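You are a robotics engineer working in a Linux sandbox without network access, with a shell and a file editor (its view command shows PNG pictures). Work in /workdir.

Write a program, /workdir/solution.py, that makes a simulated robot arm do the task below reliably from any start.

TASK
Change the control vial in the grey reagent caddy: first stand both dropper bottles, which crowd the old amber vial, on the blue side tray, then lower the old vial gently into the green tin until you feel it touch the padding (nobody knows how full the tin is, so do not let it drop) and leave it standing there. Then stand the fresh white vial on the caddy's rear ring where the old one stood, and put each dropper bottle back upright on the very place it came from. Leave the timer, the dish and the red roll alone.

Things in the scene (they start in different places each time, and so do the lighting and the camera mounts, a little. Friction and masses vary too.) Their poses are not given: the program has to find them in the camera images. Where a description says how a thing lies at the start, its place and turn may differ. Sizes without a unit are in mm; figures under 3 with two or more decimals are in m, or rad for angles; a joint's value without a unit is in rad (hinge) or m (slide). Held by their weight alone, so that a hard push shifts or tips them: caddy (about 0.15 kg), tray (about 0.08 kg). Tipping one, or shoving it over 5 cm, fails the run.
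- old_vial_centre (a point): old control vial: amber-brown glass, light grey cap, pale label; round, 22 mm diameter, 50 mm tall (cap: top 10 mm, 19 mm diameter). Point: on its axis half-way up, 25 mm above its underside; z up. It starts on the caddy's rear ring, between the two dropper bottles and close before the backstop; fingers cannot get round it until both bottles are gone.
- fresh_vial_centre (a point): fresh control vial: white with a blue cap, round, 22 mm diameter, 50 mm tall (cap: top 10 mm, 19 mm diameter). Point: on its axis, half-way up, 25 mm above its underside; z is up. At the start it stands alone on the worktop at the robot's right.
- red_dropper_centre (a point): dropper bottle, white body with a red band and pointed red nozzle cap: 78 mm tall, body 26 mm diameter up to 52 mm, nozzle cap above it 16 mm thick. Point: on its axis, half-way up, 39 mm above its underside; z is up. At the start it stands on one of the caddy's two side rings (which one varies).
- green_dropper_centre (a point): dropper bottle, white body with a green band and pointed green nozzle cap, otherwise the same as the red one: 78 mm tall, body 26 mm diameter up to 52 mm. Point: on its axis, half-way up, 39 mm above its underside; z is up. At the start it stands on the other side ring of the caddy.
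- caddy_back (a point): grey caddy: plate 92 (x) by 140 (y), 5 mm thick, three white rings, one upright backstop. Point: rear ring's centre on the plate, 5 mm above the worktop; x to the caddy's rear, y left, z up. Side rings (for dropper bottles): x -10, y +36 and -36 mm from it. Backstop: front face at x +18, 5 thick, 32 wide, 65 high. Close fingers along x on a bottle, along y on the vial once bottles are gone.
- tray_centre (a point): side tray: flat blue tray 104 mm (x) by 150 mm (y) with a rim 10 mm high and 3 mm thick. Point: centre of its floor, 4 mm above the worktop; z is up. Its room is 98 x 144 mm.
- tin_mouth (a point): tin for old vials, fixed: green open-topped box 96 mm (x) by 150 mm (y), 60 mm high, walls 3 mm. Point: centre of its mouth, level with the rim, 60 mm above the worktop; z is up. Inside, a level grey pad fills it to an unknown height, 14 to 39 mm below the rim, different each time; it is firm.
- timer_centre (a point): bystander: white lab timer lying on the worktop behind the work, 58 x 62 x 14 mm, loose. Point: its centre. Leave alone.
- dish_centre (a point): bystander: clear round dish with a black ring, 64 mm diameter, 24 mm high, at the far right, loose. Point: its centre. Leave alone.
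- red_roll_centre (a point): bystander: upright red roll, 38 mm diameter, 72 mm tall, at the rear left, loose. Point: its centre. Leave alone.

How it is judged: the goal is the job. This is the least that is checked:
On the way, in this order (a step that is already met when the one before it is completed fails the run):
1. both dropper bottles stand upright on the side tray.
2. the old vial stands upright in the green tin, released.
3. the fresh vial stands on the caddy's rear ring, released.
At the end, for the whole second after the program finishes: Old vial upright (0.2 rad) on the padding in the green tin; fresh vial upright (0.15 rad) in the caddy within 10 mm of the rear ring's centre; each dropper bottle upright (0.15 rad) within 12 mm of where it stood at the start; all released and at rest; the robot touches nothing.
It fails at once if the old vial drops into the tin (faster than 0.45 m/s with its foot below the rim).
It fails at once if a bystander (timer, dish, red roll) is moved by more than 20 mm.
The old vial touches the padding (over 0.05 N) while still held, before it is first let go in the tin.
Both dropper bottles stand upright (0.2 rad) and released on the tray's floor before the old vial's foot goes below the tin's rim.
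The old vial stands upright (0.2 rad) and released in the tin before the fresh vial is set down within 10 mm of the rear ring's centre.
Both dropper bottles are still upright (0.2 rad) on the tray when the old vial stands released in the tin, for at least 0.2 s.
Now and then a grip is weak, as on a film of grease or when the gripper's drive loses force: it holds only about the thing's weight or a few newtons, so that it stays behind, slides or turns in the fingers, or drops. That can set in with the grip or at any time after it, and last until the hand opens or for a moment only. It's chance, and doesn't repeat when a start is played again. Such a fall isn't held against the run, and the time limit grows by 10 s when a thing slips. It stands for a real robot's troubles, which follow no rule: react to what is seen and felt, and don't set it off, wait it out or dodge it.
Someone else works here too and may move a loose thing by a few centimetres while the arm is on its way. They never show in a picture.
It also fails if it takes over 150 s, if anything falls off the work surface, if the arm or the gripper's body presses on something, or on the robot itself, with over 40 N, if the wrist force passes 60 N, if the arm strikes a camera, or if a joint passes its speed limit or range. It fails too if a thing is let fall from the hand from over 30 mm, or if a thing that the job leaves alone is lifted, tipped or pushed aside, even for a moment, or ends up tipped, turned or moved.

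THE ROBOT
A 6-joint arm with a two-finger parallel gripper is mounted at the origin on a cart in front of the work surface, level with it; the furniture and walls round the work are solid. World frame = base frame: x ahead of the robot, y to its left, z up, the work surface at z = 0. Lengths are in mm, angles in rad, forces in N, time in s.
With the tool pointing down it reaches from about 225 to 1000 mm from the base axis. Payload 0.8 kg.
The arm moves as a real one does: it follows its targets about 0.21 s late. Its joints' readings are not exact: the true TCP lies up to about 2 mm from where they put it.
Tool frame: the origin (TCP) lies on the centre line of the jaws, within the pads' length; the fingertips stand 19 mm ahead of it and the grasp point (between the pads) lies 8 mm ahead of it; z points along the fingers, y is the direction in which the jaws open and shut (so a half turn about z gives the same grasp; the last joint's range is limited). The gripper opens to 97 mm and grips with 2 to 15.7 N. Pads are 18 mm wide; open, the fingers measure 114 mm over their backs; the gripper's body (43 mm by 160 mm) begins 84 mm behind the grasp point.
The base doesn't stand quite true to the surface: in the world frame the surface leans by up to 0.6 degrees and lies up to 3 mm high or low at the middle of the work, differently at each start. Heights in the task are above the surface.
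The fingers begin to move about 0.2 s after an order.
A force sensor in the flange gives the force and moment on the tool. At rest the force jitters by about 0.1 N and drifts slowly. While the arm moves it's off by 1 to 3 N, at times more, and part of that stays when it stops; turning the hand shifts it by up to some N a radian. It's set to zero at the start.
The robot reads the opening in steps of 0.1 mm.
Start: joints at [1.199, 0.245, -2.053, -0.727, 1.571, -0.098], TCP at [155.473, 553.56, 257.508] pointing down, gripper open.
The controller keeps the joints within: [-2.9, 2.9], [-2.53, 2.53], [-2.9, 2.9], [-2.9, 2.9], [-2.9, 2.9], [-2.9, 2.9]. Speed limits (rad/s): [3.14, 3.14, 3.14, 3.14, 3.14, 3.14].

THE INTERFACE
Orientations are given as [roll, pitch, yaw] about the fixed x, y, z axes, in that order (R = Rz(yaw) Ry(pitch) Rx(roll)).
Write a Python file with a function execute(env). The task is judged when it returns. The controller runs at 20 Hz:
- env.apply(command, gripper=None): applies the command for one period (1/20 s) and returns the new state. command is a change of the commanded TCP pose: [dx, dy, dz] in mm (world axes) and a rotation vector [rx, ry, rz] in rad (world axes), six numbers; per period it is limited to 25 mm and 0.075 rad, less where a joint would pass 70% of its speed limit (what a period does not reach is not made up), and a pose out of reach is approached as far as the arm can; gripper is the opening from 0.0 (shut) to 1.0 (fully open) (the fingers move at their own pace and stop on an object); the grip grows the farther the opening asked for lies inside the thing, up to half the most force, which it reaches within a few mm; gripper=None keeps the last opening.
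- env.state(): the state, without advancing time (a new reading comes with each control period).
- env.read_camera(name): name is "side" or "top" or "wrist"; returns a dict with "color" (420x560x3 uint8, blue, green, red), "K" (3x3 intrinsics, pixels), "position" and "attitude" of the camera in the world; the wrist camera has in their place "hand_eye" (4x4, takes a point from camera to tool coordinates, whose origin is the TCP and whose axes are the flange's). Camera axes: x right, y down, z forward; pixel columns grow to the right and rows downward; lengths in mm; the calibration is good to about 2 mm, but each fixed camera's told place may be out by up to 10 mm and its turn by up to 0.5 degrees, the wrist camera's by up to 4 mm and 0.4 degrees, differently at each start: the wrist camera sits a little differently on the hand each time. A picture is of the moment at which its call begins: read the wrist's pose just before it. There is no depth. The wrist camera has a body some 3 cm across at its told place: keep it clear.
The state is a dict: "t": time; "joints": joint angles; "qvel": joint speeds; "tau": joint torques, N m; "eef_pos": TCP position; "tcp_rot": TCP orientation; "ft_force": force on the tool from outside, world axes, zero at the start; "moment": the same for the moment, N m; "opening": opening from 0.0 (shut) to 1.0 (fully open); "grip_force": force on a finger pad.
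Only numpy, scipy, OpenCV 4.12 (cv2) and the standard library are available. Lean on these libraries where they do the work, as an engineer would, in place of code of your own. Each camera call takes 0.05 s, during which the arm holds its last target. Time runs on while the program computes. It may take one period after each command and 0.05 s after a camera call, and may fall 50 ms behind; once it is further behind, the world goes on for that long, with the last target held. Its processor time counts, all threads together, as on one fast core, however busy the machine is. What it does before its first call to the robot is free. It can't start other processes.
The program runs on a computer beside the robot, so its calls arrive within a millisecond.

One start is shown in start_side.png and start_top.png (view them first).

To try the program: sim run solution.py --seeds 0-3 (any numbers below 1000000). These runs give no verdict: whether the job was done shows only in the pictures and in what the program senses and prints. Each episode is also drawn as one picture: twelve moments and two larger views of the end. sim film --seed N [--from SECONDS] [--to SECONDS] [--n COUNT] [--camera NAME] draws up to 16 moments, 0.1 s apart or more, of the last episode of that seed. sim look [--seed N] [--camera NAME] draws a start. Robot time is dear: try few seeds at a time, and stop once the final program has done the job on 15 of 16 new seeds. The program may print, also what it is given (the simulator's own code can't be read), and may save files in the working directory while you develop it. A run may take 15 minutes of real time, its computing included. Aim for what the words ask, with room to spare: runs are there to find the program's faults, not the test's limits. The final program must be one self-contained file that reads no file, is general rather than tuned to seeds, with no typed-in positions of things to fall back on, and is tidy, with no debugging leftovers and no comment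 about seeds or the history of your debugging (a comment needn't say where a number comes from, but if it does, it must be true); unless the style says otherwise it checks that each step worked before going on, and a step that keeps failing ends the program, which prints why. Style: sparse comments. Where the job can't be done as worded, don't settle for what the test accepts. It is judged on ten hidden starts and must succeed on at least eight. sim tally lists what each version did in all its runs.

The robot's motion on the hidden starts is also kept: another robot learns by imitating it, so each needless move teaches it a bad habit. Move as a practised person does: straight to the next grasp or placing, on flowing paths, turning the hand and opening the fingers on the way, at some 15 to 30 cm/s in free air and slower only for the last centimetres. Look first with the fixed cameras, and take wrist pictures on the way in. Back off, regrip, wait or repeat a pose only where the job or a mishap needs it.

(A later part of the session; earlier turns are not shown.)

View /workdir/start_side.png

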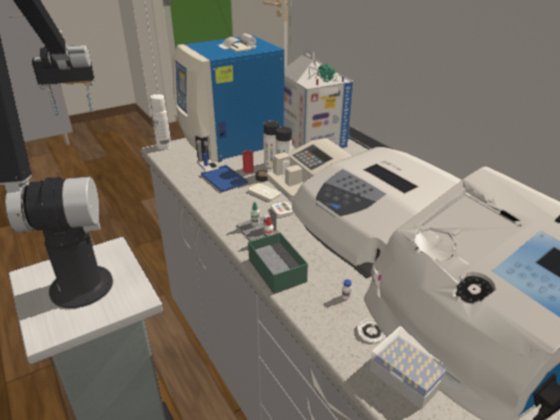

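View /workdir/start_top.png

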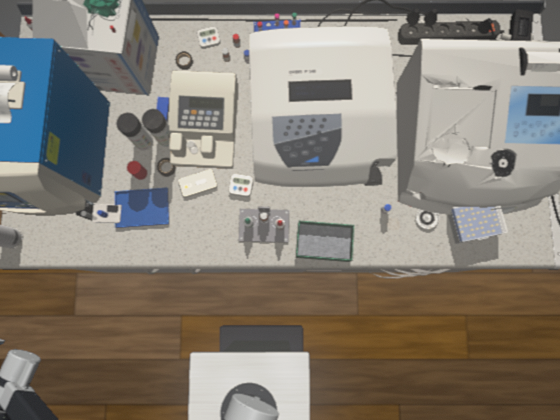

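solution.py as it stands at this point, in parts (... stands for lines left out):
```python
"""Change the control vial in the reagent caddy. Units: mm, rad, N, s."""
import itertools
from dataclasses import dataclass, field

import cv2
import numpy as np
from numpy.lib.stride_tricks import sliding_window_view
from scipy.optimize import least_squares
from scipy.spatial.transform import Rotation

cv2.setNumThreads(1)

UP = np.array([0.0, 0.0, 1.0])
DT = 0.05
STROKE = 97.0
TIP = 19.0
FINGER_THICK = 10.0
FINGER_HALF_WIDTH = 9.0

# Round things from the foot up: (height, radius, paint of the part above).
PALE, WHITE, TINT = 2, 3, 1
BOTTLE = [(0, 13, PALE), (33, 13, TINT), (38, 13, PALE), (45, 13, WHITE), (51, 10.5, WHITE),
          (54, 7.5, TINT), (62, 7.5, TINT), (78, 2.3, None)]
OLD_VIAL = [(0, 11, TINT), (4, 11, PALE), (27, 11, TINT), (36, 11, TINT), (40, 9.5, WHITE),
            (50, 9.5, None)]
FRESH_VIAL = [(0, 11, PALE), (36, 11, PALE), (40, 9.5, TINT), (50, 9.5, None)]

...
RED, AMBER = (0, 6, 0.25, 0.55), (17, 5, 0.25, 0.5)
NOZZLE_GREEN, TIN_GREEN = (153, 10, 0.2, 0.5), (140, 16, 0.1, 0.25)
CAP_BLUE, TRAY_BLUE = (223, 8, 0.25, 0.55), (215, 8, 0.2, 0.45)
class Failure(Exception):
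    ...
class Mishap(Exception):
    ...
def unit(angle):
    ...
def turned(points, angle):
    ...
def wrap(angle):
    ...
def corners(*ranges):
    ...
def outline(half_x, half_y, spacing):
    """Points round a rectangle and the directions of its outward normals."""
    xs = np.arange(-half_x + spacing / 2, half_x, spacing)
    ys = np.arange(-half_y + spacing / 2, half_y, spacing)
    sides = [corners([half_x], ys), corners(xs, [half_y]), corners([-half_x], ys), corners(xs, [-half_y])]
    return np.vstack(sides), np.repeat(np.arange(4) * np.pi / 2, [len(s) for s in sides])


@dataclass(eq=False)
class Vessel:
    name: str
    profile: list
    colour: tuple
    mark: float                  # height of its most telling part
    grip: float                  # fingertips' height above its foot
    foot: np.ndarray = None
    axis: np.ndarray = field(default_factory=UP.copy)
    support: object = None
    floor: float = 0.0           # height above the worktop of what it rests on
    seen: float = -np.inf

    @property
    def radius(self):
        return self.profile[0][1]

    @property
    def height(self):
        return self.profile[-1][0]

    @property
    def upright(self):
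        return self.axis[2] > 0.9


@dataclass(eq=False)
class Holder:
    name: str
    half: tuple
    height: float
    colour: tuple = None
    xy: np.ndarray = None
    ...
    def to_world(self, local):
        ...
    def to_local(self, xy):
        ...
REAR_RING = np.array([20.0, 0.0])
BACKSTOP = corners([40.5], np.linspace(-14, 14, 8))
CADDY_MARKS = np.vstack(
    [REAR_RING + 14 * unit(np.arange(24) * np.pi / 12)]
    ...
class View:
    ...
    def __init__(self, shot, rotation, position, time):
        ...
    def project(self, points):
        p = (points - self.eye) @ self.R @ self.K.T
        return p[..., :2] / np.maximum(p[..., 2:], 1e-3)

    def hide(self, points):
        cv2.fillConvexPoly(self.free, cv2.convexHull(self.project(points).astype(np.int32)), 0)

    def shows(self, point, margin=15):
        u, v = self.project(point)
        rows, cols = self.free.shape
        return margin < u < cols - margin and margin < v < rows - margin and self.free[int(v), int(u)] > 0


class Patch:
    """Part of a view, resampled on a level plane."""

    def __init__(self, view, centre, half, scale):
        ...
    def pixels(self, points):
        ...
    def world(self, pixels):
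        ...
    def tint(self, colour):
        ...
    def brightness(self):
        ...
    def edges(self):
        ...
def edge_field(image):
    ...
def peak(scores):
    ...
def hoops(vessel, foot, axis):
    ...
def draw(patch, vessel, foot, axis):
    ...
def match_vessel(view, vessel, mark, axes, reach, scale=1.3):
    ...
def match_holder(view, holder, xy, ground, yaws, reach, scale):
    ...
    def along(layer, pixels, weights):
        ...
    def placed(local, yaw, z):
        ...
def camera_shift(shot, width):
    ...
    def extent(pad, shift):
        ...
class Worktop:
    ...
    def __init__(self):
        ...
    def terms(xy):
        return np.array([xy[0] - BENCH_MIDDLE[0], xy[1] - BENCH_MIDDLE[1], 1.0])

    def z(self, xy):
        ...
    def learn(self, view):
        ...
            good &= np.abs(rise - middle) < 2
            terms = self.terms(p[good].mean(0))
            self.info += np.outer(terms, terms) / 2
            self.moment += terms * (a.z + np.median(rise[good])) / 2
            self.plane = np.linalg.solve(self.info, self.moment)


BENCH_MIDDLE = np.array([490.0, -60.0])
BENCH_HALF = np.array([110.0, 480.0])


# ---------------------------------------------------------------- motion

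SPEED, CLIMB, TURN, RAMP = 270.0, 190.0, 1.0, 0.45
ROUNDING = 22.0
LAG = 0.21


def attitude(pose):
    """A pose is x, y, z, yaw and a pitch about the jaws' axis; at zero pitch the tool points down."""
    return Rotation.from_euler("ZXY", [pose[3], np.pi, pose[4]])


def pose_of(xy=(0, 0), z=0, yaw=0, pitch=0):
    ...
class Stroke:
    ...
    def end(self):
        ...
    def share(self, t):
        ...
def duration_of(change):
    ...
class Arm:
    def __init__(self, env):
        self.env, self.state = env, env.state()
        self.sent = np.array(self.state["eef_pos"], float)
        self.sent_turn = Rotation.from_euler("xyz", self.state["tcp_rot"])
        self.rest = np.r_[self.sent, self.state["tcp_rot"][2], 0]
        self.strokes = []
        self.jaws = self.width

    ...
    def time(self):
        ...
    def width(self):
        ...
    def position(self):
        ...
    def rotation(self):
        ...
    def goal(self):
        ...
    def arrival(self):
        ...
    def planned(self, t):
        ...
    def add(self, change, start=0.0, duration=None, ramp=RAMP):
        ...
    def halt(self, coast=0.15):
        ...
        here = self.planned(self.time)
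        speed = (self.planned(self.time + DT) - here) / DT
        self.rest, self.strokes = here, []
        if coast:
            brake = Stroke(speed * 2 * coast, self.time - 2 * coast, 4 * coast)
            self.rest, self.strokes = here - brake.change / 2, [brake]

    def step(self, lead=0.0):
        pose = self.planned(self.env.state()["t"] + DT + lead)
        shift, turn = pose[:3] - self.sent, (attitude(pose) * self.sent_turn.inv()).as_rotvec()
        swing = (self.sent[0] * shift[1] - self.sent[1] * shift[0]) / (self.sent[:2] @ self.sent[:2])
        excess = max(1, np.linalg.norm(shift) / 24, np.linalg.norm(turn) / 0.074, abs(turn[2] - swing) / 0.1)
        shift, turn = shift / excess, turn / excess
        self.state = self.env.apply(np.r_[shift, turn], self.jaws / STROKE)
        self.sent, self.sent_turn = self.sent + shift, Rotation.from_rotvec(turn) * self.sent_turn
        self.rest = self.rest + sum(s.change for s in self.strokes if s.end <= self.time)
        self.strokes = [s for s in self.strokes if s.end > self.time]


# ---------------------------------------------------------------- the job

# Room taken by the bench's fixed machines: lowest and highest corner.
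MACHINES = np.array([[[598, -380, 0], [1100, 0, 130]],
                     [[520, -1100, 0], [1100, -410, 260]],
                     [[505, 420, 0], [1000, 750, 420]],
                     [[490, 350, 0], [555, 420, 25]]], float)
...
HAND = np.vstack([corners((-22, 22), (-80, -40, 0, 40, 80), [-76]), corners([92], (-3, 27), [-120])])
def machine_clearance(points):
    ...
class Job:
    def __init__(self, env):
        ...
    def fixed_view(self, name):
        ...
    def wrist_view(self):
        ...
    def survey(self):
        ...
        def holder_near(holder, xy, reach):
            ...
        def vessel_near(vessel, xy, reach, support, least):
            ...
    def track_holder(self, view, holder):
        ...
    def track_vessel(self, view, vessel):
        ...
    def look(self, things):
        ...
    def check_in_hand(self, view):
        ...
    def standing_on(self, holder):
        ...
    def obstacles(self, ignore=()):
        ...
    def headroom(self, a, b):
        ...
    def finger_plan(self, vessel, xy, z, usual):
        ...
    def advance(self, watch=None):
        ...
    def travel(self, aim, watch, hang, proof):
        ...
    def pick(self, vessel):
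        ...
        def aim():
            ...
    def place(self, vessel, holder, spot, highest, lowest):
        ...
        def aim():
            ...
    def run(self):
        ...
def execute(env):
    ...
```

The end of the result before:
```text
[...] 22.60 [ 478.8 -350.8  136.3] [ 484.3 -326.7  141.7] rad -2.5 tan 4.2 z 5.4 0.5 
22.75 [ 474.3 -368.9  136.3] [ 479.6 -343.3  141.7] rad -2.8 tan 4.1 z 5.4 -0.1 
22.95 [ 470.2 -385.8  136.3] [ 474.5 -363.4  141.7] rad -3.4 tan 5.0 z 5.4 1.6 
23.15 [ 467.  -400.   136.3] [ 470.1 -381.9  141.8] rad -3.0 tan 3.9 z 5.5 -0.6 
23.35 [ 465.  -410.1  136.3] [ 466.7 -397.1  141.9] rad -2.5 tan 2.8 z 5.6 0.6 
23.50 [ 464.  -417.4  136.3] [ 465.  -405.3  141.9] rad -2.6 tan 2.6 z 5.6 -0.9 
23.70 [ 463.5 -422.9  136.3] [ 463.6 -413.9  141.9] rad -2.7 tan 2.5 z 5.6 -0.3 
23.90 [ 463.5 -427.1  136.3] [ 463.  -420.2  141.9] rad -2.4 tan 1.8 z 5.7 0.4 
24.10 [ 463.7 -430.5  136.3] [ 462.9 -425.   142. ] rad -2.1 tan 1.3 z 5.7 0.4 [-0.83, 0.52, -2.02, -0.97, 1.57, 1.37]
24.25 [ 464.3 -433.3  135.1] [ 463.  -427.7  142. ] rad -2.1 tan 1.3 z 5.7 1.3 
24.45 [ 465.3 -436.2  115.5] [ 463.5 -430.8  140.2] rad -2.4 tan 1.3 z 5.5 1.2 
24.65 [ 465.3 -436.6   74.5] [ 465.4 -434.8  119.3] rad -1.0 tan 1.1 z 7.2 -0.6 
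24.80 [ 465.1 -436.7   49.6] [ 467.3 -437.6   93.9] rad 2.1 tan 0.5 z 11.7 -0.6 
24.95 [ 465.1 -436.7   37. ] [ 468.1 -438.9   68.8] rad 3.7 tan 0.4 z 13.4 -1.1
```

```bash
cd /workdir; python3 - <<'E'
s=open('p2.py').read()
head=s[:s.index("# ---------------------------------------------------------------- the job")]
head=head.replace("LAG = 0.21\n","LAG = 0.24\nDRAG = 1.7          # the arm runs this far outward coming down and as far inward going up\n")
head=head.replace('''@dataclass
class Stroke''','''def outward(pose, distance):
    return pose_of(pose[:2] / np.hypot(*pose[:2]) * distance)


@dataclass
class Stroke''')
body='''# ---------------------------------------------------------------- the scene

# Room taken by the bench's fixed machines: lowest and highest corner.
MACHINES = np.array([[[598, -380, 0], [1100, 0, 115]],
                     [[630, -380, 0], [1100, 0, 190]],
                     [[545, -1100, 0], [1100, -410, 260]],
                     [[505, 420, 0], [1000, 750, 420]],
                     [[490, 350, 0], [555, 420, 20]]], float)
# Points on the gripper's body, the wrist camera and the wrist, in the tool frame.
HAND = np.vstack([corners((-22, 0, 22), np.linspace(-80, 80, 9), (-76, -120)),
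                  corners((62, 92), (-3, 27), (-120, -150)),
                  corners((-45, 45), (-45, 45), (-170, -230))])
FLIP = np.diag([1.0, -1.0, -1.0])


def machine_clearance(points):
    outside = np.maximum(MACHINES[:, 0] - points[..., None, :], points[..., None, :] - MACHINES[:, 1])
    return outside.max(-1).min((-1, -2))


def level_axis(heading):
    return np.r_[unit(heading), 0]


class Scene:
    """What is known of the things on the bench."""

    def __init__(self):
        self.worktop = Worktop()
        self.caddy = Holder("caddy", (46, 70), 5, (5, 5))
        self.tray = Holder("tray", (52, 75), 10, (4, 4), TRAY_BLUE)
        self.tin = Holder("tin", (48, 75), 60, (21, 46), TIN_GREEN)
        self.red = Vessel("red bottle", BOTTLE, RED, 64, 18)
        self.green = Vessel("green bottle", BOTTLE, NOZZLE_GREEN, 64, 18)
        self.old = Vessel("old vial", OLD_VIAL, AMBER, 45, 14)
        self.fresh = Vessel("fresh vial", FRESH_VIAL, CAP_BLUE, 45, 14)
        self.holders = [self.caddy, self.tray, self.tin]
        self.vessels = [self.red, self.green, self.old, self.fresh]

    def survey(self, view):
        def find_holder(holder, xy, reach):
            _, xy, yaw = match_holder(view, holder, xy, 0, np.linspace(-0.6, 0.6, 13), reach, 0.33)
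            score, holder.xy, holder.yaw = match_holder(view, holder, xy, 0, yaw + np.linspace(-0.1, 0.1, 7), 6, 0.7)
            if score < 0.15:
                raise Failure(f"the top camera does not show the {holder.name}")

        def find_vessel(vessel, xy, reach, support, least):
            vessel.support, vessel.floor = support, support.height if support else 0
            score, mark, _ = match_vessel(view, vessel, np.r_[xy, vessel.floor + vessel.mark], [UP], reach, 0.6)
            if score < least:
                raise Failure(f"the top camera does not show the {vessel.name}")
            vessel.foot = mark - vessel.mark * UP

        for holder in (self.tin, self.tray):
            find_holder(holder, BENCH_MIDDLE, BENCH_HALF)
            rim = holder.to_world(corners((-1.06, 1.06), (-1.04, 1.04)) * holder.half)
            view.hide(np.vstack([np.c_[rim, np.full(4, z)] for z in (0, holder.height)]))
        find_vessel(self.green, BENCH_MIDDLE, BENCH_HALF, self.caddy, 0.2)
        find_holder(self.caddy, self.green.foot[:2], 70)
        find_vessel(self.red, self.caddy.xy, (50, 70), self.caddy, 0.2)
        find_vessel(self.old, self.caddy.xy, (40, 50), self.caddy, 0)
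        find_vessel(self.fresh, BENCH_MIDDLE - [0, BENCH_HALF[1] / 2], BENCH_HALF / [1, 2], None, 0.3)

    def standing_on(self, holder):
        return [v for v in self.vessels if holder and v.support is holder]

    def holder_under(self, xy):
        return next((h for h in self.holders if (np.abs(h.to_local(xy)) < h.half).all()), None)

    def track_holder(self, view, holder):
        ground = self.worktop.z(holder.xy)
        if not view.frames(np.r_[holder.xy, ground], 30) or np.linalg.norm(view.eye[:2] - holder.xy) > 220:
            return
        plate = holder is self.caddy
        yaws = holder.yaw + np.linspace(-0.12, 0.12, 7)
        score, xy, yaw = match_holder(view, holder, holder.xy, ground, yaws, 45, 1.0 if plate else 0.5)
        first, jumped = holder.seen < 0, np.linalg.norm(xy - holder.xy) > 4
        if score < (0.42 if plate else 0.35 if jumped else 0.3):
            return
        for vessel in self.standing_on(holder):
            if jumped and (not first or vessel.seen < 0):
                vessel.foot[:2] = xy + turned(holder.to_local(vessel.foot[:2]), yaw)
        if first and holder is self.tin and self.fresh.seen < 0:
            # The tin is fixed, so the difference is the top camera's error.
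            self.fresh.foot[:2] += xy - holder.xy
        weight = 1 if first or jumped else 0.5
        holder.xy, holder.yaw = holder.xy + weight * (xy - holder.xy), holder.yaw + weight * (yaw - holder.yaw)
        holder.seen = view.time

    def mark_of(self, vessel, axis, xy):
        """Where the vessel's mark is when it stands or lies with the mark over xy."""
        return np.r_[xy, self.worktop.z(xy) + vessel.floor + (vessel.mark if axis[2] > 0.9 else vessel.radius)]

    def track_vessel(self, view, vessel):
        mark = self.mark_of(vessel, vessel.axis, (vessel.foot + vessel.mark * vessel.axis)[:2])
        if not view.shows(mark) or np.linalg.norm(view.eye[:2] - mark[:2]) > 200:
            return
        axes = [UP] if vessel.upright else [level_axis(vessel.heading + d) for d in (0, -0.07, 0.07)]
        score, found, axis = match_vessel(view, vessel, mark, axes, 45 if vessel.upright else 25)
        first, jumped = vessel.seen < 0, np.linalg.norm(found - mark) > 4
        if score > (0.5 if jumped and not first else 0.42):
            weight = 1 if first or jumped else 0.6
            vessel.foot, vessel.axis = mark + weight * (found - mark) - vessel.mark * axis, axis
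            vessel.seen = view.time

    def search(self, view, vessel, xy, reach):
        """Look for a vessel that may be standing or lying anywhere near xy."""
        candidates = []
        for axes in ([UP], [level_axis(h) for h in np.arange(20) * np.pi / 10]):
            trial = replace(vessel, floor=0)
            _, mark, axis = match_vessel(view, trial, self.mark_of(trial, axes[0], xy), axes, reach, 0.7)
            support = self.holder_under((mark - 0.5 * vessel.mark * axis)[:2])
            if axis[2] < 0.9:
                axes = [level_axis(h) for h in np.arctan2(axis[1], axis[0]) + np.linspace(-0.24, 0.24, 9)]
            for floor in np.arange(support.floor[0], support.floor[1] + 1, 4) if support else [0]:
                trial = replace(vessel, floor=floor, support=support)
                start = mark + (view.eye - mark) * floor / (view.eye[2] - mark[2])
                score, found, axis = match_vessel(view, trial, self.mark_of(trial, axis, start[:2]), axes, 8)
                candidates.append((score, found - vessel.mark * axis, axis, floor, support))
        score, *pose = max(candidates, key=lambda c: c[0])
        if score > 0.42:
            vessel.foot, vessel.axis, vessel.floor, vessel.support = pose
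            vessel.seen = view.time
        return score > 0.42

    def obstacles(self, ignore=None):
        """Upright cylinders as rows of x, y, radius and top."""
        rows = []
        for v in self.vessels:
            if v is ignore:
                continue
            if v.upright:
                rows.append(np.r_[v.foot[:2], v.radius, v.floor + v.height])
            else:
                rows += [np.r_[(v.foot + s * v.axis)[:2], v.radius, v.floor + 2 * v.radius]
                         for s in np.arange(5, v.height, 10)]
        rows = [np.array(rows), np.c_[self.caddy.to_world(BACKSTOP), np.tile([3, 70], (len(BACKSTOP), 1))]]
        for holder in self.holders:
            rim = holder.to_world(outline(*np.subtract(holder.half, 1.5), 6)[0])
            rows.append(np.c_[rim, np.tile([2, holder.height], (len(rim), 1))])
        rows = np.vstack(rows)
        rows[:, 3] += self.worktop.z(rows[:, :2])
        return rows

    def headroom(self, a, b, ignore):
        """Height that the lowest point of the hand or its load needs between two places."""
        rows = self.obstacles(ignore)
        way = b[:2] - a[:2]
        along = np.clip((rows[:, :2] - a[:2]) @ way / (way @ way + 1e-6), 0, 1)
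        near = np.linalg.norm(rows[:, :2] - a[:2] - along[:, None] * way, axis=1) - rows[:, 2] < 45
        return rows[near, 3].max(initial=self.worktop.z(a) + 24) + 8

    def finger_plan(self, vessel, xy, z, usual):
        """Room, yaw and opening that let the fingers down round a standing vessel, with little turning."""
        rows = self.obstacles(vessel)
        rows = rows[(rows[:, 3] > z - TIP - 3) & (np.hypot(*(rows[:, :2] - xy).T) < 70)]
        yaws = usual + np.arange(-60, 61) * 0.06
        yaws = yaws[np.abs(yaws - np.arctan2(xy[1], xy[0])) < 2.6]
        gaps = np.arange(3, 9)
        across = np.abs(unit(yaws) @ (rows[:, :2] - xy).T) - FINGER_HALF_WIDTH
        along = np.abs(unit(yaws + np.pi / 2) @ (rows[:, :2] - xy).T) - vessel.radius - FINGER_THICK
        clear = np.hypot(np.maximum(across, 0), np.maximum(along - gaps[:, None, None], 0)) - rows[:, 2]
        room = np.minimum(clear.min(-1, initial=99), gaps[:, None])
        turns = Rotation.from_euler("ZX", np.c_[yaws, np.full(len(yaws), np.pi)]).as_matrix()
        machines = machine_clearance(HAND[::2] @ turns.transpose(0, 2, 1) + np.r_[xy, z])
        merit = room - 0.5 * np.maximum(5 - room, 0) - 2 * np.abs(yaws - usual) - 0.3 * np.maximum(8 - machines, 0)
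        g, y = np.unravel_index(merit.argmax(), merit.shape)
        return room[g, y], yaws[y], 2 * (vessel.radius + gaps[g])

    def leaning_room(self, vessel, pose, opening):
        """Least distance from a hand in any pose to what is round it."""
        fingers = corners((-9, 9), np.outer((-1, 1), opening / 2 + np.array([0, FINGER_THICK])).ravel(),
                          np.linspace(-60, TIP, 9))
        points = attitude(pose).apply(np.vstack([HAND, fingers])) + pose[:3]
        rows = self.obstacles(vessel)
        things = np.maximum(cdist(points[:, :2], rows[:, :2]) - rows[:, 2], points[:, 2:] - rows[:, 3]).min(1)
        hand = np.minimum(things, points[:, 2] - self.worktop.z(pose))[:len(HAND)].min()
        return min(things.min(), hand - 8, machine_clearance(points))

    def free_spots(self, vessel, near):
        """Bare places on the worktop, the roomy and near ones first."""
        spots = BENCH_MIDDLE + corners(np.arange(-70, 51, 15), np.arange(-320, 381, 20))
        spots = spots[[self.holder_under(s) is None for s in spots]]
        rows = self.obstacles(vessel)
        room = (cdist(spots, rows[:, :2]) - rows[:, 2]).min(1)
        cost = np.linalg.norm(spots - near, axis=1) + 10 * np.maximum(45 - room, 0) + np.abs(spots[:, 0] - BENCH_MIDDLE[0])
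        return spots[np.argsort(cost)]


# ---------------------------------------------------------------- the job

FIRM_GRIP = 7.0
CREEP = 11.0


class WeakGrip(Mishap):
    """The grip gave way as the lift began."""


class Turned(Mishap):
    """The load leans too much in the fingers to be placed."""


@dataclass
class Load:
    """A held vessel, in a frame at the TCP whose z runs back along the fingers."""
    vessel: Vessel
    pivot: np.ndarray            # point of its axis between the pads
    below: float                 # length from there to its foot
    lean: float                  # turn about the jaws' axis
    origin: np.ndarray           # pose in which it was taken
    slipped: bool = False

    @property
    def axis(self):
        return np.array([np.sin(self.lean), 0, np.cos(self.lean)])

    @property
    def foot(self):
        return self.pivot - self.below * self.axis

    def pose_over(self, foot, yaw):
        """The pose in which the vessel is upright with its foot at a given point."""
        pose = pose_of(yaw=yaw, pitch=self.lean)
        pose[:3] = foot - attitude(pose).apply(FLIP @ self.foot)
        return pose

    def measure(self, view):
        """Follow the vessel if it has slid or turned in the fingers."""
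        vessel = self.vessel
        mark = self.foot + vessel.mark * self.axis
        known, found, _ = match_vessel(view, vessel, mark, [self.axis], 2, 2)
        if known > 0.45 and np.linalg.norm(found - mark) < 1.3:
            return
        best = (max(known + 0.03, 0.42), self.below, self.lean)
        for turn in (0, -0.15, 0.15, -0.35, 0.35, -0.6, 0.6):
            trial = replace(self, lean=self.lean + turn)
            for reach in ((22, 4), (3, 3)):
                score, found, _ = match_vessel(view, vessel, trial.foot + vessel.mark * trial.axis, [trial.axis], reach)
                run = np.linalg.lstsq(np.c_[trial.axis, view.eye - found], view.eye - self.pivot, rcond=None)[0][0]
                trial.below = np.clip(vessel.mark - run, 0, vessel.height + 5)
            best = max(best, (score - 0.08 * abs(turn), trial.below, trial.lean))
        self.slipped |= abs(best[1] - self.below) > 2 or best[2] != self.lean
        _, self.below, self.lean = best


@dataclass(eq=False)
class Step:
    vessel: Vessel
    holder: Holder
    spot: np.ndarray
    tolerance: float
    done: bool = False
    tries: int = 0

    def met(self):
        v = self.vessel
        return (self.done and v.upright and v.support is self.holder
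                and np.linalg.norm(self.holder.to_local(v.foot[:2]) - self.spot) < self.tolerance)


class Job:
    def __init__(self, env):
        self.env, self.arm, self.scene = env, Arm(env), Scene()
        self.load = None
        self.homes, self.steps = {}, {}
        self.shift = np.zeros(3)
        self.last_look = -np.inf
        self.forces = deque([0.0], 12)

    @property
    def carried(self):
        return self.load and self.load.vessel

    # -------- seeing

    def top_view(self):
        shot = self.env.read_camera("top")
        return View(shot, Rotation.from_euler("xyz", shot["attitude"]).as_matrix(), shot["position"], self.arm.time)

    def wrist_views(self):
        """One picture, seen from the hand's own frame and from the world's."""
        arm = self.arm
        arm.state = self.env.state()
        shot = self.env.read_camera("wrist")
        eye = shot["hand_eye"]
        inner = View(shot, FLIP @ eye[:3, :3], FLIP @ (eye[:3, 3] + self.shift), arm.time)
        for side in (-1, 1):
            inner.hide(corners((-9, 9), side * (arm.width / 2 + np.array([0.5, 11])), (-TIP, 60)))
            inner.hide(corners((-20, 20), side * (arm.width / 2 + np.array([0, 50])), (58, 75)))
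        inner.hide(corners((-22, 22), (-80, 80), (76, 85)))
        R = arm.rotation @ FLIP
        outer = View(shot, R @ inner.R, arm.position + R @ inner.eye, arm.time)
        outer.free = inner.free.copy()
        if self.load:
            outer.hide(hoops(self.carried, self.load.foot, self.load.axis).reshape(-1, 3) @ R.T + arm.position)
        self.last_look = arm.time
        return inner, outer

    def look(self, things):
        inner, view = self.wrist_views()
        if self.load:
            self.load.measure(inner)
        if things:
            self.scene.worktop.learn(view)
        for thing in things:
            if isinstance(thing, Holder):
                self.scene.track_holder(view, thing)
            else:
                self.scene.track_vessel(view, thing)

    # -------- moving

    def advance(self, watch=None):
        """One period of motion, with a wrist picture every few periods unless watch is None."""
        arm = self.arm
        due = watch is not None and arm.time - self.last_look > 0.19
        arm.step(DT / 2 if due else 0)
        self.forces.append(arm.state["ft_force"][2])
        if self.load and arm.width < 12:
            raise Mishap(f"the {self.carried.name} slid out of the fingers")
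        if due:
            self.look(watch)
        return due

    def wait(self, seconds):
        end = self.arm.time + seconds
        while self.arm.time < end - 1e-6:
            self.advance()

    def settle(self):
        self.wait(self.arm.arrival - self.arm.time + LAG)

    def push(self):
        """Sudden upward force on the hand."""
        return self.forces[-1] - np.median(list(self.forces)[:-2] or 0)

    def hang(self):
        """How far the hand or its load reaches below the TCP."""
        if self.load:
            return max(np.linalg.norm(self.load.foot) + self.carried.radius * abs(np.sin(self.load.lean)), TIP)
        return TIP + 2

    def rise(self, z):
        arm = self.arm
        if z > arm.goal[2] + 1:
            if arm.planned(arm.time + DT)[2] <= arm.planned(arm.time)[2] and not arm.rising:
                arm.add(outward(arm.goal, 2 * DRAG))
            arm.add(pose_of(z=z - arm.goal[2]))
            arm.rising = True

    def travel(self, aim, watch, proof):
        """Rise, cross and start down on a goal that the wrist pictures keep correcting.

        Returns near the end of the descent, or with False if the goal jumped on the way down."""
        arm = self.arm

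        def error():
            goal = aim()
            return goal + outward(goal, -DRAG) - arm.goal

        goal = aim()
        headroom = self.scene.headroom(arm.goal, goal, self.carried)
        level = max(headroom + self.hang(), goal[2] - 10)
        self.rise(level + ROUNDING)
        start = next(t for t in arm.time + DT * np.arange(99) if arm.planned(t + 0.1)[2] >= level)
        crossing = error()
        crossing[2] = min(level + ROUNDING - arm.goal[2], 0)
        aligned = arm.add(crossing, start).end
        while arm.time < aligned - self.overlap or (proof and arm.time - proof.seen > 0.7):
            if arm.time > aligned + 0.8:
                raise Mishap(f"the {proof.name} is not to be seen")
            looked = self.advance(watch)
            if self.load and arm.state["grip_force"] < FIRM_GRIP and arm.position[2] < self.load.origin[2] + 15 \\
                    and arm.time < start - 0.1:
                raise WeakGrip(f"the grip on the {self.carried.name} is weak")
            if looked:
                change = error()
                change[2] = max(headroom + self.hang() + ROUNDING / 2 - arm.goal[2], 0)
                if np.abs(change / [4, 4, 4, 0.1, 0.1]).max() > 1:
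                    begin = max(start, arm.time)
                    aligned = arm.add(change, begin, max(duration_of(change), aligned - begin)).end
                else:
                    arm.add(change, start, max(0.3, min(aligned - arm.time, 0.8)))
        descent = arm.add(pose_of(z=error()[2]))
        arm.rising = False
        while arm.time < descent.end - 0.15:
            if self.advance(watch if arm.time < descent.end - 0.45 else None):
                change = error() * [1, 1, 1, 0, 1]
                if np.hypot(*change[:2]) > 6:
                    arm.halt()
                    return False
                arm.add(change)
            if self.push() > 6:
                arm.stop_at_contact()
                if not self.load:
                    raise Mishap("the fingers struck something")
                break
        return True

    # -------- handling

    def lying_grasp(self, vessel, side, slant):
        """Pose with the hand leaning over the cap end, its lowest corner just above the floor."""
        pose = pose_of(yaw=vessel.heading + (side < 0) * np.pi, pitch=-side * slant)
        azimuth = np.arctan2(vessel.foot[1], vessel.foot[0])
        pose[3] = azimuth + wrap(pose[3] - azimuth)
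        low = vessel.foot + (vessel.grip + 11) * vessel.axis + (2.5 - vessel.radius) * UP
        pose[:3] = low - attitude(pose).apply([side * FINGER_HALF_WIDTH, 0, TIP])
        return pose

    def pick(self, vessel):
        arm, scene = self.arm, self.scene

        def aim_standing():
            z = scene.worktop.z(vessel.foot) + vessel.floor + vessel.grip + TIP
            room, yaw, opening = scene.finger_plan(vessel, vessel.foot[:2], z, arm.goal[3])
            self.overlap = 0.38 if room > 6 else 0.2
            if arm.position[2] > z + vessel.height - vessel.grip or opening < arm.jaws:
                arm.jaws = opening
            return pose_of(vessel.foot[:2], z, yaw)

        def merit(choice):
            side, slant, gap = choice
            pose = self.lying_grasp(vessel, side, slant)
            twist = abs(pose[3] - np.arctan2(pose[1], pose[0]))
            room = min(scene.leaning_room(vessel, pose, 2 * (vessel.radius + gap)), gap)
            return room - 4 * abs(slant - 0.7) - 0.5 * abs(pose[3] - arm.goal[3]) - 99 * (twist > 2.35)

        if vessel.upright:
            aim = aim_standing
        else:
            choice = max(itertools.product((1, -1), (0.35, 0.5, 0.7, 0.9), (4, 8)), key=merit)
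            if merit(choice) < -6:
                raise Failure(f"the {vessel.name} lies where the fingers cannot get round it")
            aim, self.overlap = partial(self.lying_grasp, vessel, *choice[:2]), 0.1
            arm.jaws = 2 * (vessel.radius + choice[2])
        watch = [vessel.support] + scene.standing_on(vessel.support) if vessel.support else [vessel]
        while not self.travel(aim, watch, vessel):
            pass
        self.homes.setdefault(vessel, scene.caddy.to_local(vessel.foot[:2]))
        self.wait(arm.arrival - arm.time)
        self.grip(vessel)

    def grip(self, vessel):
        arm = self.arm
        self.gap, arm.jaws = arm.jaws, 0
        self.wait(0.25)
        limit = arm.time + 0.5
        while arm.time < limit and arm.state["grip_force"] < FIRM_GRIP:
            self.advance()
        if abs(arm.width - 2 * vessel.radius) > 2.5:
            arm.jaws = self.gap
            raise Mishap(f"the fingers missed the {vessel.name}")
        R = arm.rotation @ FLIP
        foot, axis = (vessel.foot - arm.position) @ R * [1, 0, 1], vessel.axis @ R
        below = vessel.grip + (14 if vessel.upright else 11)
        self.load = load = Load(vessel, foot, 0, np.arctan2(axis[0], axis[2]), arm.goal)
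        load.pivot, load.below = foot + below * load.axis, below
        mark = load.foot + vessel.mark * load.axis
        score, found, _ = match_vessel(self.wrist_views()[0], vessel, mark, [load.axis], 6, 2)
        if score > 0.4:
            load.pivot += found - mark
        vessel.support = None

    def lower(self, spread):
        """Creep down until the load's foot is felt or seen to touch. The foot is 4 mm above the highest floor."""
        arm, load = self.arm, self.load
        below = load.below
        if self.push() < 6:
            depth = 4 + spread + (10 if load.slipped else 6)
            creep = arm.add(pose_of(z=-depth), duration=depth / CREEP + 0.15, ramp=0.15)
            while self.push() < 2.2 and load.below > below - 3:
                if arm.time > creep.end + LAG:
                    raise Mishap(f"the {load.vessel.name} touched nothing")
                doubtful = arm.state["grip_force"] < FIRM_GRIP or arm.time > creep.end - 0.2
                self.advance([] if doubtful else None)
            arm.stop_at_contact()

    def let_go(self, opening, holder):
        arm, load = self.arm, self.load
        vessel, arm.jaws = load.vessel, opening
        self.advance()
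        self.look([])
        vessel.foot, vessel.axis = arm.position + arm.rotation @ FLIP @ load.foot, UP
        floor = vessel.foot[2] - self.scene.worktop.z(vessel.foot)
        vessel.support, vessel.floor = holder, np.clip(floor, *holder.floor) if holder else 0
        self.load = None
        self.wait(0.15)

    def withdraw(self, vessel):
        """Rise off a vessel just let go and check that it is standing."""
        arm = self.arm
        self.rise(self.scene.headroom(arm.goal, arm.goal, None) + self.hang() + ROUNDING)
        released = arm.time
        self.wait(0.35)
        while vessel.seen < released:
            if arm.time > released + 1.2:
                raise Mishap(f"the {vessel.name} is not standing where it was put")
            self.advance([vessel])

    def place(self, step):
        arm, scene, load, holder = self.arm, self.scene, self.load, step.holder
        opening = None

        def aim():
            nonlocal opening
            if abs(load.lean) > 0.3:
                raise Turned(f"the {load.vessel.name} leans in the fingers")
            xy = holder.to_world(step.spot)
            floor = scene.worktop.z(xy) + holder.floor[1]
            room, yaw, opening = scene.finger_plan(load.vessel, xy, floor - load.foot[2], arm.goal[3])
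            self.overlap = 0.38 if room > 6 else 0.2
            return load.pose_over(np.r_[xy, floor + 4], yaw)

        while not self.travel(aim, [holder] + scene.standing_on(holder), holder):
            pass
        self.lower(holder.floor[1] - holder.floor[0])
        self.let_go(opening, holder)
        step.done = True
        self.withdraw(step.vessel)

    def stand_up(self):
        """Put a leaning load upright on a bare spot of the worktop, with the hand leaning instead."""
        arm, scene, load = self.arm, self.scene, self.load
        vessel, opening = load.vessel, 2 * load.vessel.radius + 16

        def aim(xy, yaw):
            return load.pose_over(np.r_[xy, scene.worktop.z(xy) + 4], yaw)

        def merit(choice):
            room = scene.leaning_room(vessel, aim(*choice), opening)
            return min(room, 12) - 2 * abs(choice[1] - arm.goal[3]) - np.linalg.norm(choice[0] - arm.goal[:2]) / 100

        self.rise(scene.headroom(arm.goal, arm.goal, vessel) + self.hang() + ROUNDING)
        choice = max(((xy, np.arctan2(xy[1], xy[0]) + twist) for xy in scene.free_spots(vessel, arm.goal[:2])[:24:6]
                      for twist in np.linspace(-2.25, 2.25, 11)), key=merit)
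        self.overlap = 0.1
        while not self.travel(partial(aim, *choice), [], None):
            pass
        self.lower(0)
        self.let_go(opening, None)
        self.withdraw(vessel)

    def regrip(self):
        """Set the load back where it was just taken, open the fingers and close them again."""
        arm, load = self.arm, self.load
        vessel = load.vessel
        arm.halt(0)
        arm.add(load.origin - arm.goal, duration=0.3)
        arm.rising = False
        self.wait(0.2)
        while arm.position[2] > load.origin[2] + 4 and arm.strokes and self.push() < 4:
            self.advance()
        self.load, arm.jaws = None, self.gap
        vessel.support = self.scene.holder_under(vessel.foot[:2])
        self.wait(0.3)
        self.grip(vessel)

    def recover(self, vessel):
        """Stop, look where the vessel has got to and check its neighbours."""
        arm, scene = self.arm, self.scene
        near = arm.position[:2] if self.load else vessel.foot[:2]
        self.load, arm.jaws = None, max(arm.jaws, 2 * vessel.radius + 14)
        arm.halt()
        self.wait(0.3)
        self.rise(scene.worktop.z(near) + 150)
        self.wait(0.4)
        yaw = arm.goal[3]
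        for offset in (0, 150, -150, 300, -300):
            xy = np.clip(near + [0, offset] - 35 * unit(yaw), BENCH_MIDDLE - BENCH_HALF, BENCH_MIDDLE + [20, 370])
            yaw = np.clip(yaw, *(np.arctan2(xy[1], xy[0]) + [-2.3, 2.3]))
            arm.add(pose_of(xy, arm.goal[2], yaw) - arm.goal)
            self.settle()
            view = self.wrist_views()[1]
            if scene.search(view, vessel, near + [0, offset], 130):
                break
        else:
            raise Failure(f"the {vessel.name} is nowhere to be seen")
        for other in scene.vessels:
            scene.track_vessel(view, other)
            if other.seen < view.time and view.shows(other.foot + other.mark * other.axis, 60):
                scene.search(view, other, other.foot[:2], 90)

    def attempt(self, step):
        vessel = step.vessel
        step.done = False
        try:
            self.pick(vessel)
            for _ in range(4):
                try:
                    if abs(self.load.lean) > 0.3:
                        return self.stand_up()
                    return self.place(step)
                except WeakGrip as trouble:
                    self.report(trouble)
                    self.regrip()
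                except Turned as trouble:
                    self.report(trouble)
                    self.arm.halt()
            raise Failure(f"the {vessel.name} cannot be held")
        except Mishap as trouble:
            self.report(trouble)
            if self.load and self.arm.width > 12:
                raise Failure(trouble) from None
            self.recover(vessel)

    def report(self, text):
        print(f"{self.arm.time:5.1f} s: {text}")

    def achieve(self, vessel, holder, spot, tolerance):
        """Carry out a step, and again any earlier one that has come undone."""
        self.steps[vessel] = Step(vessel, holder, np.asarray(spot, float), tolerance)
        while step := next((s for s in self.steps.values() if not s.met()), None):
            step.tries += 1
            if step.tries > 6:
                raise Failure(f"the {step.vessel.name} does not get to the {step.holder.name}")
            self.attempt(step)
        self.report(f"the {vessel.name} stands at the {holder.name}")

    def room_for(self, bottle, xy):
        return min(self.scene.finger_plan(bottle, xy, 42, self.arm.goal[3])[0], 6)

    def run(self):
        scene = self.scene
        caddy, tray = scene.caddy, scene.tray
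        scene.survey(self.top_view())
        self.shift = camera_shift(self.env.read_camera("wrist"), self.arm.width)
        self.arm.state = self.env.state()

        bottles = sorted((scene.red, scene.green), key=lambda b: (-self.room_for(b, b.foot[:2]), -b.foot[1]))
        far = np.sign(tray.xy[1] - caddy.xy[1])
        middle = -18 if machine_clearance(np.r_[tray.to_world([0, 28]), 10][None]) < 50 else 0
        for bottle, side in zip(bottles, (far, -far)):
            self.achieve(bottle, tray, (0, middle + 28 * side), 60)
        self.achieve(scene.old, scene.tin, (0, 0), 60)
        self.achieve(scene.fresh, caddy, REAR_RING, 6.5)
        for bottle in bottles[::-1]:
            self.achieve(bottle, caddy, self.homes[bottle], 7.5)
        self.settle()


def execute(env):
    try:
        Job(env).run()
    except Failure as reason:
        print(f"Stopped: {reason}")
'''
head=head.replace('''        self.jaws = self.width
''','''        self.jaws, self.rising = self.width, True
''').replace('''    def step(self''','''    def stop_at_contact(self):
        """Take back the lead that the target has over the arm, which would press on."""
        self.rest, self.strokes = np.r_[self.goal[:2], self.position[2] + 1.5, self.goal[3:]], []

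    def step(self''')
open('p2.py','w').write(head+body)
s=open('p1.py').read()
s=s.replace("from dataclasses import dataclass, field","from collections import deque\nfrom dataclasses import dataclass, field, replace\nfrom functools import partial").replace("from scipy.spatial.t","from scipy.spatial.distance import cdist\nfrom scipy.spatial.t")
s=s.replace('''    height: float
    colour''','''    height: float
    floor: tuple                 # lowest and highest that its floor may be
    colour''').replace('''        return self.axis[2] > 0.9
''','''        return self.axis[2] > 0.9

    @property
    def heading(self):
        return np.arctan2(self.axis[1], self.axis[0])
''').replace('''    def shows(self, point, margin=15):
        u, v = self.project(point)
        rows, cols = self.free.shape
        return margin < u < cols - margin and margin < v < rows - margin and self.free[int(v), int(u)] > 0
''','''    def frames(self, point, margin):
        pixel = self.project(point)
        return (pixel > margin).all() and (pixel < np.subtract(self.free.shape[::-1], margin)).all()

    def shows(self, point, margin=15):
        return self.frames(point, margin) and self.free[tuple(self.project(point)[::-1].astype(int))] > 0
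''').replace("        return np.array([xy[0] - BENCH_MIDDLE[0], xy[1] - BENCH_MIDDLE[1], 1.0])","        return np.insert(xy[..., :2] - BENCH_MIDDLE, 2, 1, axis=-1)")
s=s.replace('''

BENCH_MIDDLE = np.array([490.0, -60.0])
BENCH_HALF = np.array([110.0, 480.0])
''','').replace('''FINGER_HALF_WIDTH = 9.0
''','''FINGER_HALF_WIDTH = 9.0
# The open strip of the bench, in front of its machines.
BENCH_MIDDLE, BENCH_HALF = np.array([490.0, -60.0]), np.array([110.0, 480.0])
''')
open('p1.py','w').write(s)
E
cat p1.py p2.py > solution.py; cat >> rec.py <<'E'
_ms=Load.measure
def _m(self,view):
    a=(self.below,self.lean);_ms(self,view)
    if abs(a[0]-self.below)>1 or a[1]!=self.lean: print('   %.2f in hand %.1f %.2f'%(view.time,self.below,self.lean))
Load.measure=_m
_lg=Job.let_go
def _l(self,o,h):
    v=self.carried;_lg(self,o,h);st=self.steps[v]
    print('   floor %.1f open %.0f yaw %.2f err %s'%(v.foot[2]-self.scene.worktop.z(v.foot),o,self.arm.goal[3],st.holder.to_local(v.foot[:2])-st.spot),'spot',st.spot)
Job.let_go=_l
E
cat solution.py rec.py > dev.py; time sim run dev.py --seeds 0-3
```

```text
seed 0: ran (47.48 s, 0.18 s of it while the program computed)
  peaks (forces smoothed over 0.04 s; joint_speed as a share of its limit): {'wrist_N': 12.7, 'joint_speed': 0.31}
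  printed:
       floor 4.5 open 42 yaw 1.30 err [-0.2  0.3] spot [ 0. 28.]
      8.4 s: the red bottle stands at the tray
       floor 4.9 open 42 yaw 1.30 err [-0.3  0.2] spot [  0. -28.]
     15.3 s: the green bottle stands at the tray
       floor 20.1 open 38 yaw 1.30 err [-0.4  0.1] spot [0. 0.]
     24.8 s: the old vial stands at the tin
       floor 5.3 open 38 yaw -0.32 err [-0.5  0.4] spot [20.  0.]
     31.9 s: the fresh vial stands at the caddy
       floor 4.8 open 42 yaw 0.04 err [-0.8  0.6] spot [  2.7 -38.2]
     38.6 s: the green bottle stands at the caddy
       floor 4.9 open 42 yaw -0.92 err [-0.7  0.3] spot [10.4 36.2]
     45.3 s: the red bottle stands at the caddy
    tag 28387772
seed 1: ran (45.54 s, 0.19 s of it while the program computed)
  peaks (forces smoothed over 0.04 s; joint_speed as a share of its limit): {'wrist_N': 13.6, 'joint_speed': 0.5}
  printed:
       floor 4.2 open 42 yaw 1.42 err [-0.4  0.3] spot [  0. -28.]
      7.2 s: the red bottle stands at the tray
       floor 4.3 open 42 yaw 1.42 err [-0.4  0.4] spot [ 0. 28.]
     13.7 s: the green bottle stands at the tray
       floor 32.1 open 38 yaw 0.28 err [-0.7  0.8] spot [0. 0.]
     22.3 s: the old vial stands at the tin
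       floor 4.6 open 38 yaw 0.28 err [-0.3  0.1] spot [20.  0.]
     30.2 s: the fresh vial stands at the caddy
       floor 4.7 open 42 yaw 0.52 err [-0.2  0.2] spot [ -0.  -35.4]
     36.5 s: the green bottle stands at the caddy
       floor 4.8 open 42 yaw 0.52 err [-0.1  0.1] spot [-9.5 40.5]
     43.3 s: the red bottle stands at the caddy
    tag 28381485
seed 2: ran (45.29 s, 0.19 s of it while the program computed)
  peaks (forces smoothed over 0.04 s; joint_speed as a share of its limit): {'wrist_N': 12.99, 'joint_speed': 0.48}; upsets: ['tray was moved 19 mm at 5.2 s']
  printed:
       floor 4.2 open 42 yaw 0.76 err [-0.6  0.4] spot [  0. -28.]
      8.2 s: the red bottle stands at the tray
       floor 3.9 open 42 yaw 0.52 err [-0.7  0.5] spot [ 0. 28.]
     14.6 s: the green bottle stands at the tray
       floor 36.9 open 38 yaw -0.26 err [-0.6 -0.4] spot [0. 0.]
     21.1 s: the old vial stands at the tin
       27.28 in hand 31.9 0.15
       floor 8.3 open 38 yaw -0.26 err [-0.8 -0. ] spot [20.  0.]
     30.0 s: the fresh vial stands at the caddy
       floor 4.8 open 42 yaw -0.26 err [-0.4  0.1] spot [-17.  -31.5]
     36.3 s: the green bottle stands at the caddy
       floor 4.9 open 42 yaw -0.26 err [-0.6 -0.1] spot [-21.5  33. ]
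     43.1 s: the red bottle stands at the caddy
    tag 28433815
seed 3: ran (34.66 s, 0.21 s of it while the program computed)
  peaks (forces smoothed over 0.04 s; joint_speed as a share of its limit): {'wrist_N': 12.12, 'joint_speed': 0.42}; upsets: ['tray was moved 25 mm at 2.0 s']
  printed:
       floor 2.1 open 42 yaw 1.48 err [-1.   0.5] spot [  0. -28.]
      7.4 s: the green bottle stands at the tray
       floor 3.4 open 42 yaw 1.36 err [-0.7  0.3] spot [ 0. 28.]
     13.1 s: the red bottle stands at the tray
       floor 42.9 open 38 yaw 0.10 err [-0.9  0.5] spot [0. 0.]
     20.5 s: the old vial stands at the tin
       26.17 in hand 32.6 -0.15
       floor 2.6 open 38 yaw 0.04 err [-0.6 -0. ] spot [20.  0.]
     33.2 s: the fresh vial touched nothing
    Stopped: the fresh vial touched nothing
    tag 28370310
seed 0 drawn, picture: /workdir/pics/film_17_0.png
seed 1 drawn, picture: /workdir/pics/film_17_1.png
seed 2 drawn, picture: /workdir/pics/film_17_2.png
seed 3 drawn, picture: /workdir/pics/film_17_3.png
4 run

real	2m25.340s
user	0m0.040s
sys	0m0.008s
```

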